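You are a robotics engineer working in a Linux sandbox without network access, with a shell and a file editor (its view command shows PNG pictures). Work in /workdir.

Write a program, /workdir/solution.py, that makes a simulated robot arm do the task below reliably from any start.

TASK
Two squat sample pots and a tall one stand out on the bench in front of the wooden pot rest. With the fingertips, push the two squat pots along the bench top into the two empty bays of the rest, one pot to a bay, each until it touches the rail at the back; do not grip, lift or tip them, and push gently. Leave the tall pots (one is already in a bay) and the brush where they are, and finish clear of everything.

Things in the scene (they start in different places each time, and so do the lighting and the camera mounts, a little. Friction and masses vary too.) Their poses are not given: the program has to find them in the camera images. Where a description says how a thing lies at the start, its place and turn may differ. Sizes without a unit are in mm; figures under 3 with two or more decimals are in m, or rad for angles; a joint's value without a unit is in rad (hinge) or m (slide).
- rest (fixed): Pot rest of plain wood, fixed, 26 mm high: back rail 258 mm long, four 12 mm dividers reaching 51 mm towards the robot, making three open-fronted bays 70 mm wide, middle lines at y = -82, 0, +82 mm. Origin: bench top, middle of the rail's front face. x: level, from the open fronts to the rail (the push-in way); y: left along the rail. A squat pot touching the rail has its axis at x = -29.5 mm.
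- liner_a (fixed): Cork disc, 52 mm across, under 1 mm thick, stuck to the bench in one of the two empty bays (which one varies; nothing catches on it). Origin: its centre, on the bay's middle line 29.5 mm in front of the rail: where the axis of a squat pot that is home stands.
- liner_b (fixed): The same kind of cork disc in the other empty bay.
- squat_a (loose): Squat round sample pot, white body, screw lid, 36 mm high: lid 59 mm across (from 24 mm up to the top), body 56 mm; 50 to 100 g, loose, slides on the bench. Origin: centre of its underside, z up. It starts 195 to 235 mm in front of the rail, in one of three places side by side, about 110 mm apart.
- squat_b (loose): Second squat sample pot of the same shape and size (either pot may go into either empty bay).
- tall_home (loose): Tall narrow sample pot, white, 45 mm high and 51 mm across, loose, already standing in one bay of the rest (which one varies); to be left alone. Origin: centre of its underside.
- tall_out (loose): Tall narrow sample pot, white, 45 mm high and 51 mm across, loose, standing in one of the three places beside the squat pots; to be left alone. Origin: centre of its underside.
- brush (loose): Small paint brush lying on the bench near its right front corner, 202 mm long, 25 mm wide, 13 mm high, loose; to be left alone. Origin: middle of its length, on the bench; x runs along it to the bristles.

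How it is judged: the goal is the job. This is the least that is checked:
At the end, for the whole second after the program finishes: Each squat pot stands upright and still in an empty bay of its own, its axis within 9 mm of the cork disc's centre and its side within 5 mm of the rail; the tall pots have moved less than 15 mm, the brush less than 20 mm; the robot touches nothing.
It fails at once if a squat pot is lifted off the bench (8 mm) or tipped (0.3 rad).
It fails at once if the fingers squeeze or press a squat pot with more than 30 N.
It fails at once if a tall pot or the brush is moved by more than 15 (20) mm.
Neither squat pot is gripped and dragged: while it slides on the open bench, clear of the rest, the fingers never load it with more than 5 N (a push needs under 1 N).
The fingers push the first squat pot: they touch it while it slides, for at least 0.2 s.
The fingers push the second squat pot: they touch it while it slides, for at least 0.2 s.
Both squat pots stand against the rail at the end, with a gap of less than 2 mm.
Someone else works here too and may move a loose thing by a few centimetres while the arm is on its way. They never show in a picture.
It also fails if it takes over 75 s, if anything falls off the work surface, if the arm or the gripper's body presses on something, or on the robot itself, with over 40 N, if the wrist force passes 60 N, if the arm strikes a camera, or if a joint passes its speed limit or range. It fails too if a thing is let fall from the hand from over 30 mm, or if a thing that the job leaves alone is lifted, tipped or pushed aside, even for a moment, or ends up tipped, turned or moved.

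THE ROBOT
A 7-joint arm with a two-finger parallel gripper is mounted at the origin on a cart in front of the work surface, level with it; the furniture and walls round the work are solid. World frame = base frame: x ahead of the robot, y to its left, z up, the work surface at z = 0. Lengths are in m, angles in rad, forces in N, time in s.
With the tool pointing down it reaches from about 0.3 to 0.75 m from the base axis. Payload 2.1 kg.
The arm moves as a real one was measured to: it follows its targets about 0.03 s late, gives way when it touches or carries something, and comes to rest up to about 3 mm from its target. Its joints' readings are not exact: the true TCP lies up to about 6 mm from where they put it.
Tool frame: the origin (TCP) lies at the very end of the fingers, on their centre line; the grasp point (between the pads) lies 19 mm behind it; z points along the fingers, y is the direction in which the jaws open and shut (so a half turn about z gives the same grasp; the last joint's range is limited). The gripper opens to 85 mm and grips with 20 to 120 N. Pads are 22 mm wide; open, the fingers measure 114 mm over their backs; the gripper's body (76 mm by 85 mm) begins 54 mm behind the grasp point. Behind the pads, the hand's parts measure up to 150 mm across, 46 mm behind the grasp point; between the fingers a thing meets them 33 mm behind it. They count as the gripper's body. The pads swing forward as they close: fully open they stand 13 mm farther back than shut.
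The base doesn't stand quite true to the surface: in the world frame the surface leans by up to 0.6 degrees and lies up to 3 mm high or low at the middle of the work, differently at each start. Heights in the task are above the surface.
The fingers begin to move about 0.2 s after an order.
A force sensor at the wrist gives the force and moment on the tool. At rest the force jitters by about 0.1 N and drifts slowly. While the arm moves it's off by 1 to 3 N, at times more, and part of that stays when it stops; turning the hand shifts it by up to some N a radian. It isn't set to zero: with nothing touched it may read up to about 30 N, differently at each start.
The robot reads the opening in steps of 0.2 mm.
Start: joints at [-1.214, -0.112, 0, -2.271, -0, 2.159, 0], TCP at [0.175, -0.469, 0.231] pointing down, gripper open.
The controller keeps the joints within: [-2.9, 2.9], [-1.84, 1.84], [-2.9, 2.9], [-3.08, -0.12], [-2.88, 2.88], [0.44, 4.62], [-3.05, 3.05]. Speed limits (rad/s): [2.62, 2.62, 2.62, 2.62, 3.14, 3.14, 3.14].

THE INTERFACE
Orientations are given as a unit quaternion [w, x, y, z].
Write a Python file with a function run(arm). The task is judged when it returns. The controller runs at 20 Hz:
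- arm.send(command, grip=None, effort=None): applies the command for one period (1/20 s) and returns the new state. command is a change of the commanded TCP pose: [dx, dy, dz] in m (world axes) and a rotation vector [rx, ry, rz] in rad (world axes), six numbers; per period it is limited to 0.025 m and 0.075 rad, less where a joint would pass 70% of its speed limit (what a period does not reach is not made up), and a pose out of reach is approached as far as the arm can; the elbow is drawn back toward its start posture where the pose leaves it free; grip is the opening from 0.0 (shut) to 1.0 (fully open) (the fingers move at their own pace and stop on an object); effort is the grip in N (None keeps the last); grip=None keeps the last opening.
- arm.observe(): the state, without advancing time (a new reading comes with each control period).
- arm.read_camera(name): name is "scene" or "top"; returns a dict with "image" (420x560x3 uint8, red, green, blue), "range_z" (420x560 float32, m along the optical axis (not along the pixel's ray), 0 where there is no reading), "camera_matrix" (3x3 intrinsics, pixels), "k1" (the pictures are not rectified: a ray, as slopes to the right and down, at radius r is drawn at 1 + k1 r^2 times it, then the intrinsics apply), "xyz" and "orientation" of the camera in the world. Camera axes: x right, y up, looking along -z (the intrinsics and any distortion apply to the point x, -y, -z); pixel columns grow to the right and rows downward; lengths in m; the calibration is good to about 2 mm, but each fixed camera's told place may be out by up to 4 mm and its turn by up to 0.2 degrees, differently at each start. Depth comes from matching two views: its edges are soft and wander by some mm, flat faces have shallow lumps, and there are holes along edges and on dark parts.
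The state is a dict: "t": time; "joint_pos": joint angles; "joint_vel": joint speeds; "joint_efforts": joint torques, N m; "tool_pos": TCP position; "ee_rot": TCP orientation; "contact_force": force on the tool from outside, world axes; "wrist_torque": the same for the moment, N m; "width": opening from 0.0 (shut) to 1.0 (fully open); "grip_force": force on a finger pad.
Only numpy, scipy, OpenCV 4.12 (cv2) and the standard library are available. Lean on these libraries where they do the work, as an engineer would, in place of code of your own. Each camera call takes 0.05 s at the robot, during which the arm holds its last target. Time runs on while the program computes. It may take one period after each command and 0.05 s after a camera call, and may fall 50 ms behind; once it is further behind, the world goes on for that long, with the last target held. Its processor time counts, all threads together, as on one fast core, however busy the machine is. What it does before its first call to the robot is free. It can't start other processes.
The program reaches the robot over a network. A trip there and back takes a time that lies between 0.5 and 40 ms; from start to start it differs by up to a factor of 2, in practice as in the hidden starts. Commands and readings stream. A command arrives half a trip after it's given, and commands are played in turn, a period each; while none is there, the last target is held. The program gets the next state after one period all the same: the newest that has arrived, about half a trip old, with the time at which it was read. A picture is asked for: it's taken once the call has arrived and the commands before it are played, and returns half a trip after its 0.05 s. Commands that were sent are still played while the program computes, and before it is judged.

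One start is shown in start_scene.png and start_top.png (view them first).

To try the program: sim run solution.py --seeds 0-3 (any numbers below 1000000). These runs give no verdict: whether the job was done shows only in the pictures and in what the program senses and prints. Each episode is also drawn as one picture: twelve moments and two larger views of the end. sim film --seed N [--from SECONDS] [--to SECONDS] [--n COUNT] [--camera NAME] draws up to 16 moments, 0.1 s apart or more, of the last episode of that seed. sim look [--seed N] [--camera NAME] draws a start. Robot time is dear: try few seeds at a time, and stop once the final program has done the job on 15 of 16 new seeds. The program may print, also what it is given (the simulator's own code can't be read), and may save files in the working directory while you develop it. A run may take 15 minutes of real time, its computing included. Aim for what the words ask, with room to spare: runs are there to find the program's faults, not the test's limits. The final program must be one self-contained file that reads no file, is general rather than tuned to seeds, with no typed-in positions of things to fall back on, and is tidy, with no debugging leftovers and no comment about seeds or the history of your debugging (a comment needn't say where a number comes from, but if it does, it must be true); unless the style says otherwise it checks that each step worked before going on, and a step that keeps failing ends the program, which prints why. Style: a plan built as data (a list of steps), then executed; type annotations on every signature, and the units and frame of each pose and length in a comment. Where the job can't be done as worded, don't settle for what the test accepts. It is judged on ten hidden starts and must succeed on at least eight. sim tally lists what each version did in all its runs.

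View /workdir/start_scene.png

View /workdir/start_top.png

```bash
cd /workdir; ls -la; sim --help; python3 -V; nproc
```

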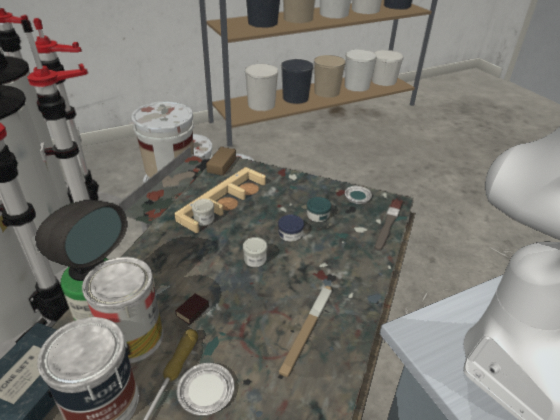

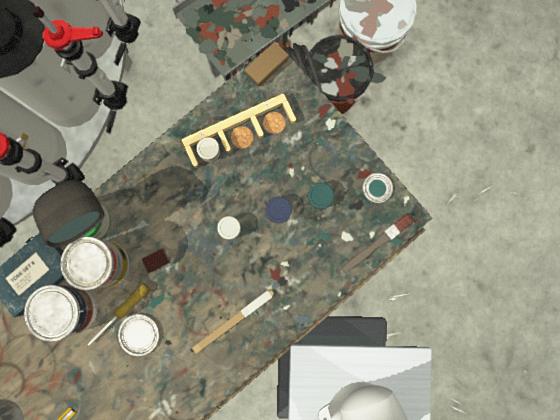

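```text
total 760
drwxr-xr-x  3 agent agent   4096 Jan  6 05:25 .
drwxr-xr-x 23 root  root    4096 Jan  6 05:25 ..
drwxr-xr-x  2 agent agent   4096 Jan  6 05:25 pics
-rw-r--r--  1 agent agent 337709 Jan  1  1970 start_scene.png
-rw-r--r--  1 agent agent 422346 Jan  1  1970 start_top.png
usage: sim [-h] {run,look,film,tally} ...

positional arguments:
  {run,look,film,tally}

options:
  -h, --help            show this help message and exit
Python 3.13.15
4
```

```bash
cd /workdir; sim run --help; sim look --help; sim film --help; sim tally --help; ls pics; python3 -c "import matplotlib; print(matplotlib.__version__)"; python3 -c "import scipy,numpy,cv2;print(scipy.__version__,numpy.__version__,cv2.__version__)"
mkdir -p data
cat > grab.py <<'E'
import numpy as np, pickle, time, os
def run(arm):
    s=arm.observe(); print(s)
    out={'s':s}
    for n in ('top','scene'):
        out[n]=[arm.read_camera(n) for _ in range(3)]
        print(n,{k:v for k,v in out[n][0].items() if k not in('image','range_z')})
    print(arm.observe()['t'])
    tag=int(abs(out['top'][0]['xyz'][0])*1e7)
    pickle.dump(out,open(f'data/g_{tag}.pkl','wb')); print(tag)
E
sim run grab.py --seeds 0-3; ls data pics
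```

```text
usage: sim run [-h] [--seeds SEEDS] [--film] program

positional arguments:
  program

options:
  -h, --help     show this help message and exit
  --seeds SEEDS
  --film
usage: sim look [-h] [--seed SEED] [--camera CAMERA]

options:
  -h, --help       show this help message and exit
  --seed SEED
  --camera CAMERA
usage: sim film [-h] [--seed SEED] [--from START] [--to STOP] [--n N]
                [--camera CAMERA]

options:
  -h, --help       show this help message and exit
  --seed SEED
  --from START
  --to STOP
  --n N
  --camera CAMERA
usage: sim tally [-h] [program]

positional arguments:
  program

options:
  -h, --help  show this help message and exit
1.16.1 2.3.5 4.12.0
seed 0: ran (1.76 s)
  peaks (forces smoothed over 0.04 s; joint_speed as a share of its limit): {'wrist_N': 0.06, 'joint_speed': 0.0}
  printed:
    {'t': 0.0, 'joint_pos': array([-1.21400408e+00, -1.12238167e-01,  1.87458716e-05, -2.27267286e+00,
           -2.64829018e-05,  2.15857614e+00,  7.87352822e-06]), 'joint_vel': array([-0.00209787, -0.0005359 , -0.00156021,  0.00040084,  0.00125073,
            0.00275633, -0.00071516]), 'joint_efforts': array([ -0.0831946 , -26.93929192,  -0.16430331,  23.68318123,
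             0.6615578 ,   2.69999321,  -0.04413893]), 'tool_pos': array([ 0.17432481, -0.46766643,  0.23073082]), 'ee_rot': array([-5.20146974e-04,  8.21368671e-01, -5.70396917e-01, -7.70156798e-04]), 'contact_force': array([  7.92968038,  15.5314901 , -26.03378548]), 'wrist_torque': array([ 0.49889431, -0.02695841,  0.13372247]), 'grip_force': 0.0, 'width': 1.000152224824356}
    top {'camera_matrix': array([[599.23242203,   0.        , 275.34132853],
           [  0.        , 599.23242203, 205.18045717],
           [  0.        ,   0.        ,   1.        ]]), 'k1': -0.10882196282270876, 'xyz': array([0.31091233, 0.21575131, 1.34193734]), 'orientation': array([ 0.70693524,  0.04769271, -0.04511028, -0.70422513])}
    scene {'camera_matrix': array([[468.03196716,   0.        , 277.786591  ],
           [  0.        , 468.03196716, 212.1176406 ],
           [  0.        ,   0.        ,   1.        ]]), 'k1': 0.03538731760533141, 'xyz': array([-0.25863625,  0.59371458,  0.69980679]), 'orientation': array([-0.4405632 , -0.22256718,  0.36766789,  0.78815496])}
    0.45
    3109123
seed 1: ran (1.84 s)
  peaks (forces smoothed over 0.04 s; joint_speed as a share of its limit): {'wrist_N': 0.05, 'joint_speed': 0.0}
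  printed:
    {'t': 0.0, 'joint_pos': array([-1.21399912e+00, -1.12231856e-01,  9.26588717e-07, -2.27267678e+00,
           -2.42739342e-05,  2.15859055e+00, -2.03479223e-06]), 'joint_vel': array([-1.75047503e-03, -2.02988874e-04,  2.22219956e-03,  1.77385194e-03,
            1.23982273e-03,  1.78312861e-03, -7.88345343e-05]), 'joint_efforts': array([  0.1878671 , -26.98077365,   0.14604483,  23.69851145,
             0.69410951,   2.70722365,  -0.04555735]), 'tool_pos': array([ 0.17432003, -0.46767006,  0.23072716]), 'ee_rot': array([-5.20541457e-04,  8.21367516e-01, -5.70398584e-01, -7.67346429e-04]), 'contact_force': array([  2.39319383, -14.59939725,  -6.7075725 ]), 'wrist_torque': array([ 0.03752024, -0.014782  ,  0.02725428]), 'grip_force': 0.0, 'width': 1.000152224824356}
    top {'camera_matrix': array([[599.23242203,   0.        , 275.34132853],
           [  0.        , 599.23242203, 205.18045717],
           [  0.        ,   0.        ,   1.        ]]), 'k1': -0.10882196282270876, 'xyz': array([0.32399911, 0.21250679, 1.33740813]), 'orientation': array([-0.69953554, -0.03214049,  0.03748448,  0.71288984])}
    scene {'camera_matrix': array([[468.03196716,   0.        , 277.786591  ],
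           [  0.        , 468.03196716, 212.1176406 ],
           [  0.        ,   0.        ,   1.        ]]), 'k1': 0.03538731760533141, 'xyz': array([-0.23763648,  0.6157883 ,  0.70497034]), 'orientation': array([-0.46242658, -0.21985952,  0.36903583,  0.77565199])}
    0.525
    3239991
seed 2: ran (1.81 s)
  peaks (forces smoothed over 0.04 s; joint_speed as a share of its limit): {'wrist_N': 0.07, 'joint_speed': 0.0}
  printed:
    {'t': 0.0, 'joint_pos': array([-1.21399244e+00, -1.12233665e-01,  2.23431376e-05, -2.27267342e+00,
           -3.07592841e-05,  2.15859298e+00,  1.32134570e-06]), 'joint_vel': array([ 0.00127355,  0.00062191,  0.00119597, -0.00122484,  0.00098034,
            0.00094024,  0.0007036 ]), 'joint_efforts': array([ -0.14844775, -26.92008968,  -0.27088582,  23.6879437 ,
             0.67063827,   2.7036005 ,  -0.08094506]), 'tool_pos': array([ 0.17433256, -0.46766784,  0.2307298 ]), 'ee_rot': array([-5.15161209e-04,  8.21375560e-01, -5.70387007e-01, -7.66454807e-04]), 'contact_force': array([ -0.59028324,  -5.7336552 , -22.28634279]), 'wrist_torque': array([ 0.13580307, -0.32901954,  0.07959351]), 'grip_force': 0.0, 'width': 1.000152224824356}
    top {'camera_matrix': array([[599.23242203,   0.        , 275.34132853],
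           [  0.        , 599.23242203, 205.18045717],
           [  0.        ,   0.        ,   1.        ]]), 'k1': -0.10882196282270876, 'xyz': array([0.29505122, 0.19575379, 1.36195316]), 'orientation': array([-0.69506444, -0.04928972,  0.0414335 ,  0.71605811])}
    scene {'camera_matrix': array([[468.03196716,   0.        , 277.786591  ],
           [  0.        , 468.03196716, 212.1176406 ],
           [  0.        ,   0.        ,   1.        ]]), 'k1': 0.03538731760533141, 'xyz': array([-0.26402352,  0.59079583,  0.70620341]), 'orientation': array([-0.4572877 , -0.21988115,  0.36858657,  0.77889934])}
    0.4917
    2950512
seed 3: ran (1.76 s)
  peaks (forces smoothed over 0.04 s; joint_speed as a share of its limit): {'wrist_N': 0.04, 'joint_speed': 0.0}
  printed:
    {'t': 0.0, 'joint_pos': array([-1.21399718e+00, -1.12231354e-01,  3.65715697e-05, -2.27267301e+00,
           -1.88540842e-05,  2.15858881e+00,  2.75256060e-06]), 'joint_vel': array([ 2.72392796e-04,  8.12574803e-04, -6.18896293e-04, -1.48843096e-03,
           -7.94364571e-05, -7.84497397e-04,  3.49535253e-04]), 'joint_efforts': array([ -0.28288674, -27.07811944,  -0.43910007,  23.59666529,
             0.66493565,   2.70961413,  -0.0350733 ]), 'tool_pos': array([ 0.17433843, -0.46766433,  0.23072846]), 'ee_rot': array([-5.20301781e-04,  8.21375945e-01, -5.70386447e-01, -7.66583821e-04]), 'contact_force': array([ 7.26794698, -0.15178556,  0.43934392]), 'wrist_torque': array([-0.00809674, -0.09774396,  0.05261683]), 'grip_force': 0.0, 'width': 1.000152224824356}
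    top {'camera_matrix': array([[599.23242203,   0.        , 275.34132853],
           [  0.        , 599.23242203, 205.18045717],
           [  0.        ,   0.        ,   1.        ]]), 'k1': -0.10882196282270876, 'xyz': array([0.29946846, 0.20075142, 1.35420383]), 'orientation': array([-0.70115198, -0.0464678 ,  0.041248  ,  0.71029941])}
    scene {'camera_matrix': array([[468.03196716,   0.        , 277.786591  ],
           [  0.        , 468.03196716, 212.1176406 ],
           [  0.        ,   0.        ,   1.        ]]), 'k1': 0.03538731760533141, 'xyz': array([-0.26087444,  0.60488722,  0.70105757]), 'orientation': array([-0.46988422, -0.22069106,  0.37393408,  0.76855552])}
    0.45
    2994684
4 run
data:
g_2950512.pkl
g_2994684.pkl
g_3109123.pkl
g_3239991.pkl

pics:
Traceback (most recent call last):
  File "<string>", line 1, in <module>
    import matplotlib; print(matplotlib.__version__)
    ^^^^^^^^^^^^^^^^^
ModuleNotFoundError: No module named 'matplotlib'
```

```bash
cd /workdir; cat > viz.py <<'E'
import numpy as np, cv2, pickle, glob
from scipy.spatial.transform import Rotation as R
def cloud(c):
    K=c['camera_matrix'];h,w=c['range_z'].shape
    uv=np.stack(np.meshgrid(np.arange(w),np.arange(h)),-1).reshape(-1,1,2).astype(np.float64)
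    n=cv2.undistortPoints(uv,K,np.array([c['k1'],0,0,0])).reshape(h,w,2)
    z=c['range_z']
    p=np.stack([n[...,0]*z,-n[...,1]*z,-z],-1)
    return p@R.from_quat(c['orientation'],scalar_first=True).as_matrix().T+c['xyz']
if __name__=='__main__':
  for name in('top','scene'):
    rows=[]
    for f in sorted(glob.glob('data/g_*.pkl')):
        d=pickle.load(open(f,'rb'));c=d[name][0];P=cloud(c)
        z=P[...,2];v=cv2.applyColorMap(np.clip((z+.01)/.07*255,0,255).astype(np.uint8),cv2.COLORMAP_TURBO);v[c['range_z']==0]=0
        sl=(slice(50,300),slice(140,450)) if name=='top' else (slice(120,330),slice(130,440))
        rows.append(cv2.resize(np.hstack([c['image'][...,::-1][sl],v[sl]]),None,fx=2.4,fy=2.4,interpolation=cv2.INTER_NEAREST))
        print(name,np.std((d[name][1]['range_z']-c['range_z'])[sl][(c['range_z'][sl]>0)&(d[name][1]['range_z'][sl]>0)]))
    cv2.imwrite(f'pics/{name}_a.png',np.vstack(rows[:2]));cv2.imwrite(f'pics/{name}_b.png',np.vstack(rows[2:]))
E
python3 viz.py
```

View /workdir/pics/top_a.png

View /workdir/pics/top_b.png

View /workdir/pics/scene_a.png

```text
top 0.0077194883
top 0.0073869303
top 0.007754839
top 0.007283141
scene 0.010827575
scene 0.010928665
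scene 0.010650372
scene 0.010094428
```

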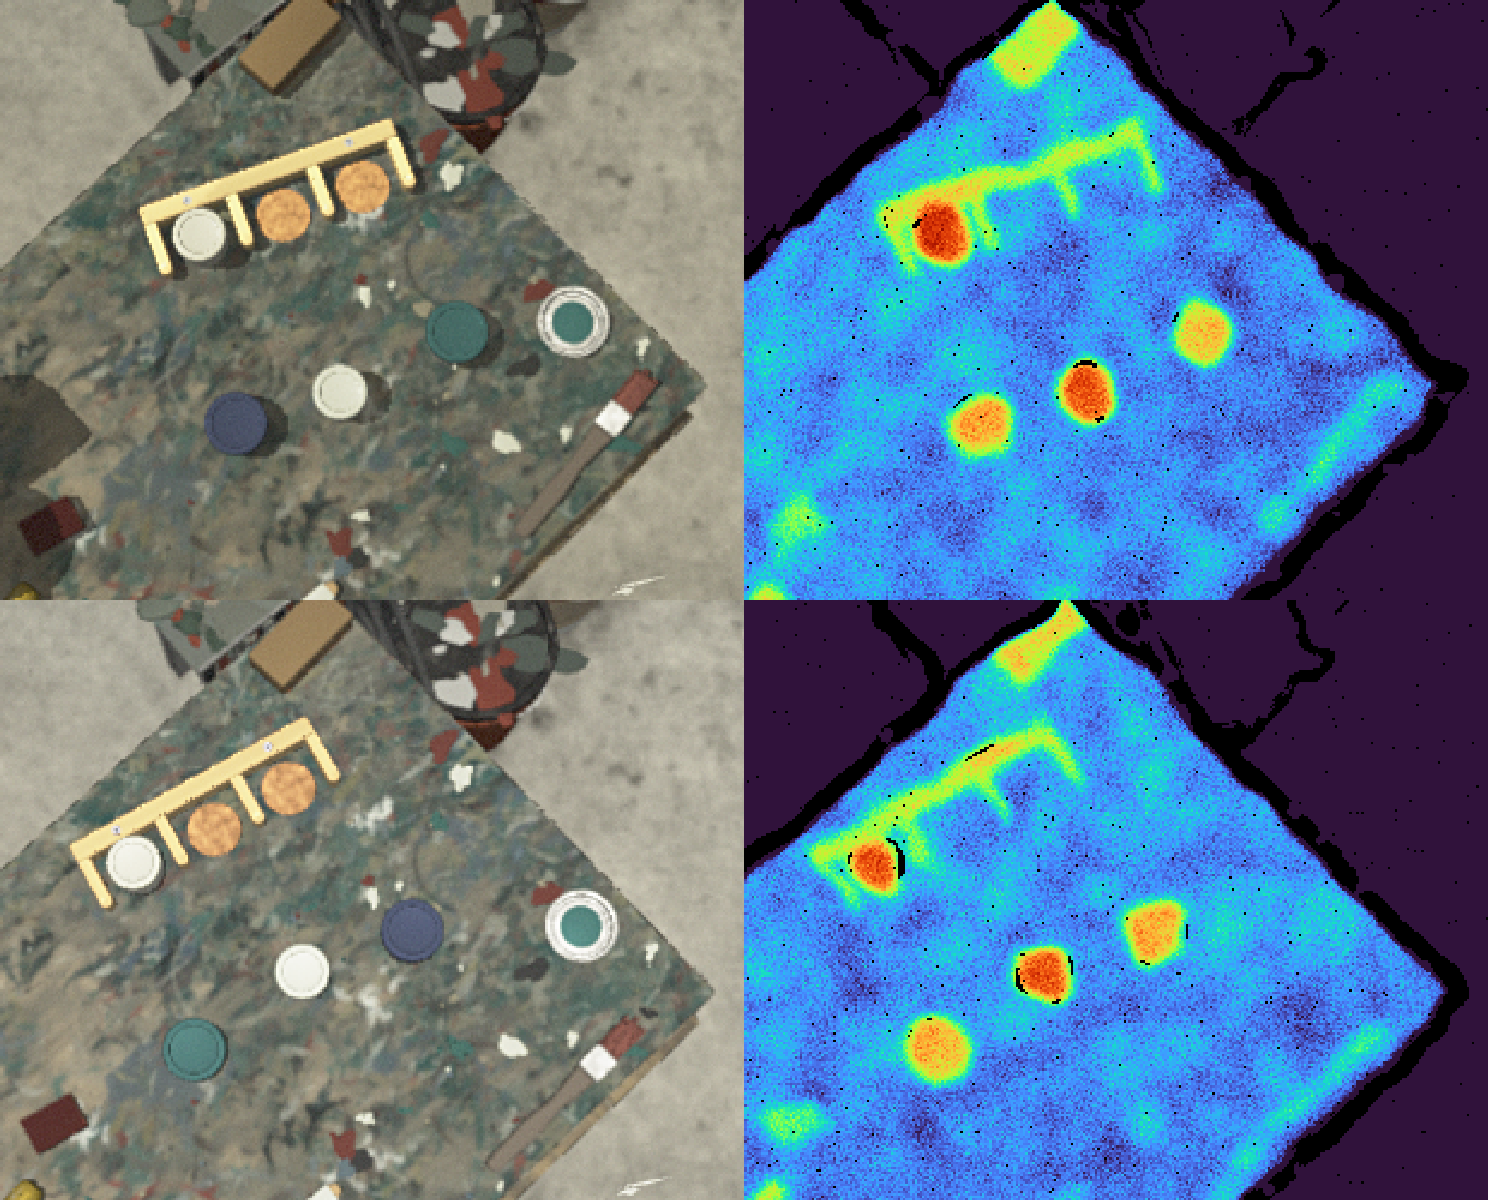

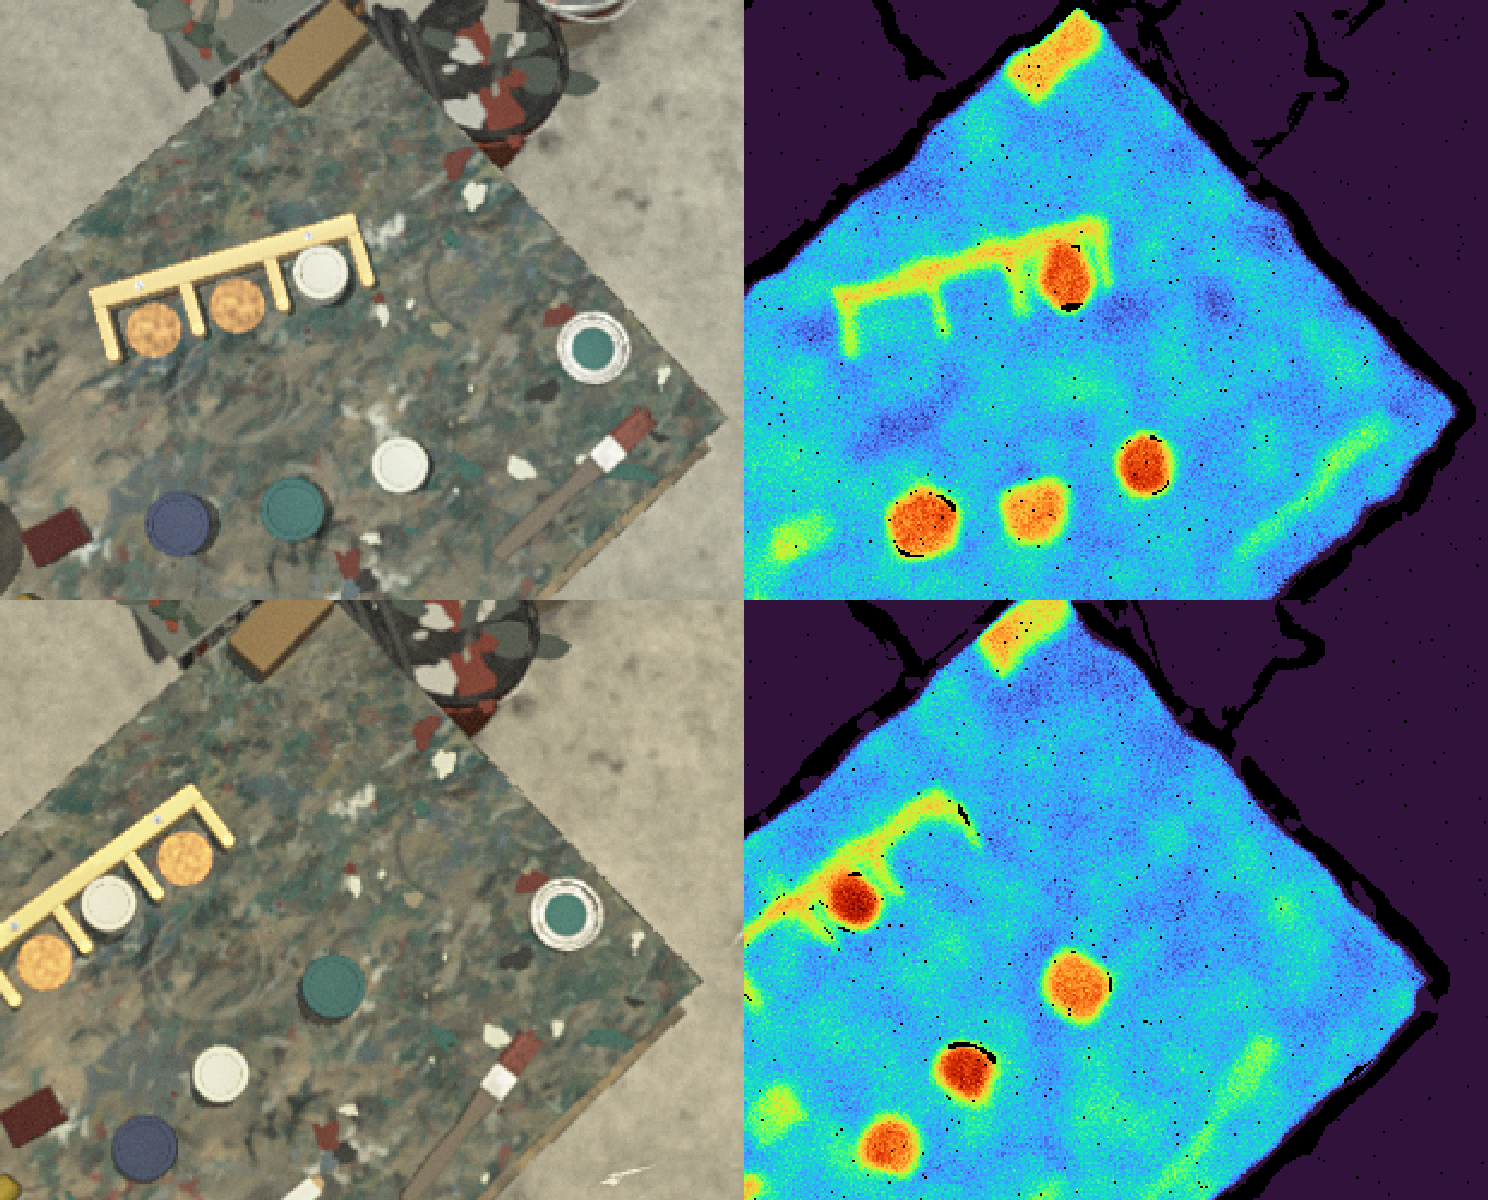

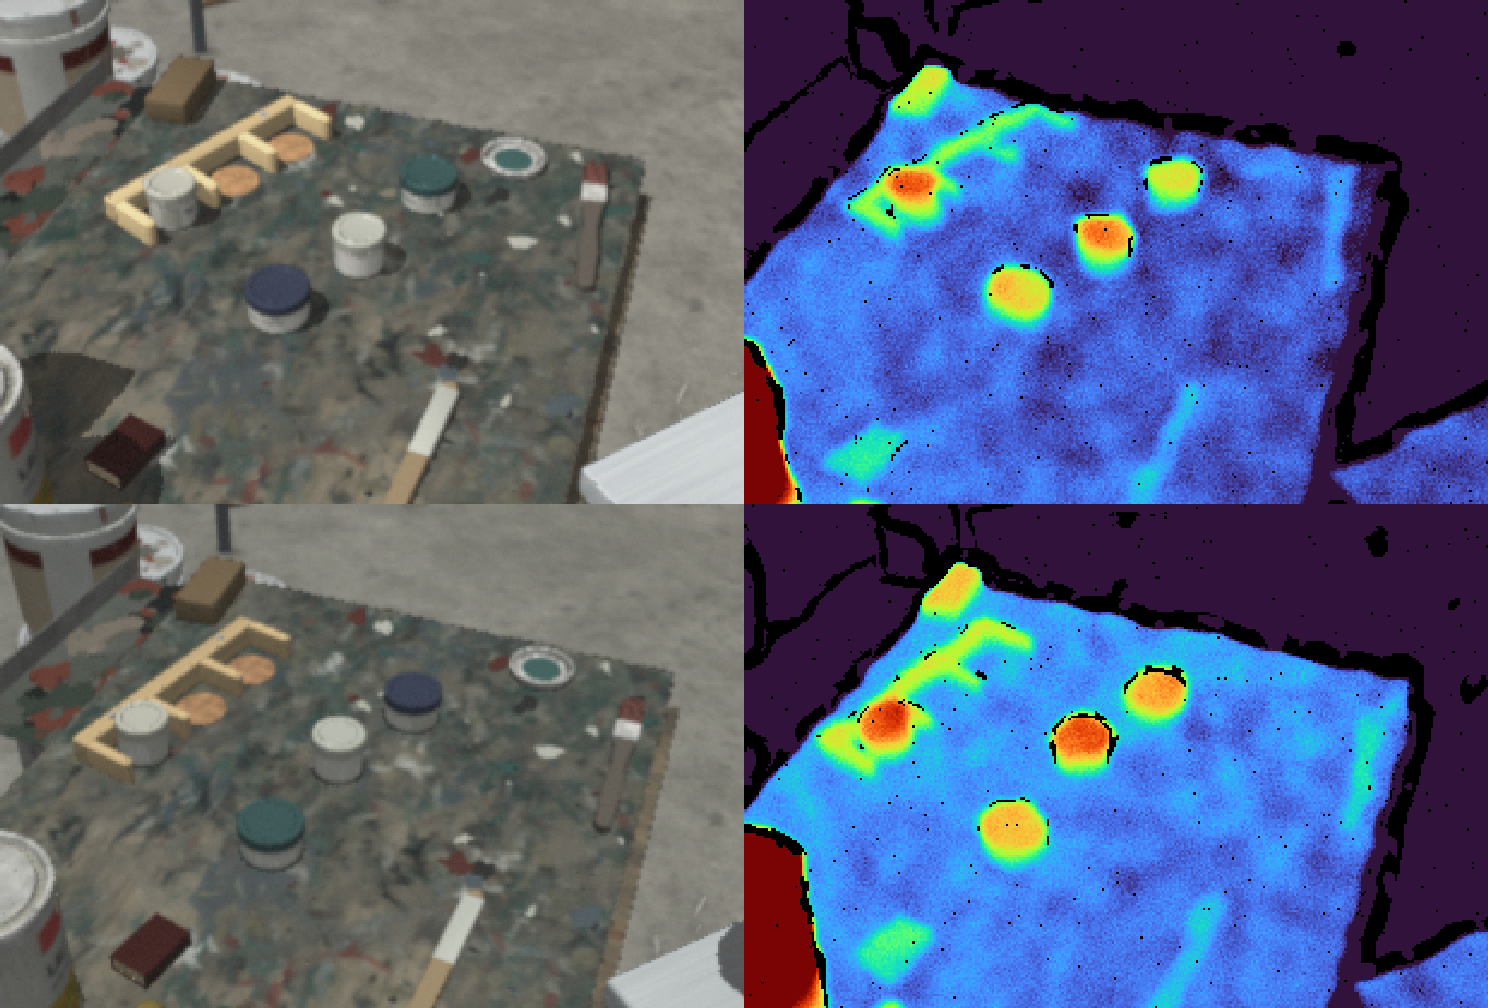

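```bash
cd /workdir; cat > v2.py <<'E'
from viz import *
def proj(c,P):
    q=(P-c['xyz'])@R.from_quat(c['orientation'],scalar_first=True).as_matrix()
    n=np.stack([q[...,0]/-q[...,2],q[...,1]/q[...,2]],-1)
    n=n*(1+c['k1']*(n**2).sum(-1,keepdims=True));K=c['camera_matrix']
    return (n*[K[0,0],K[1,1]]+K[:2,2]).astype(np.float32)
rows=[]
for f in sorted(glob.glob('data/g_*.pkl')):
    d=pickle.load(open(f,'rb'));r=[]
    X,Y=np.meshgrid(np.arange(.78,.30,-.0008),np.arange(.45,-.2,-.0008),indexing='ij')
    for n in('top','scene'):
        c=d[n][0];uv=proj(c,np.stack([X,Y,X*0+.026],-1))
        r.append(cv2.remap(c['image'][...,::-1],uv,None,cv2.INTER_CUBIC))
        P=cloud(c).reshape(-1,3);P=P[(abs(P[:,2])<.012)&(P[:,0]>.3)&(P[:,0]<.75)&(abs(P[:,1]-.1)<.3)]
        print(n,np.linalg.lstsq(np.c_[P[:,:2]-[.5,.1],P[:,0]*0+1],P[:,2],rcond=None)[0])
    rows.append(np.hstack(r))
cv2.imwrite('pics/o1.png',np.vstack(rows[:2]));cv2.imwrite('pics/o2.png',np.vstack(rows[2:]))
E
python3 v2.py
```

View /workdir/pics/o1.png

View /workdir/pics/o2.png

```text
top [0.00262176 0.0070182  0.00250714]
scene [ 0.00862414  0.00557916 -0.00176189]
top [0.00695272 0.00059453 0.003491  ]
scene [0.01071902 0.00155954 0.00326463]
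top [-0.00246261  0.00345939  0.00577585]
scene [-0.00404877  0.01114771 -0.00562049]
top [-0.00818343  0.00457121  0.0060423 ]
scene [-0.01053524  0.0055662  -0.00207945]
```

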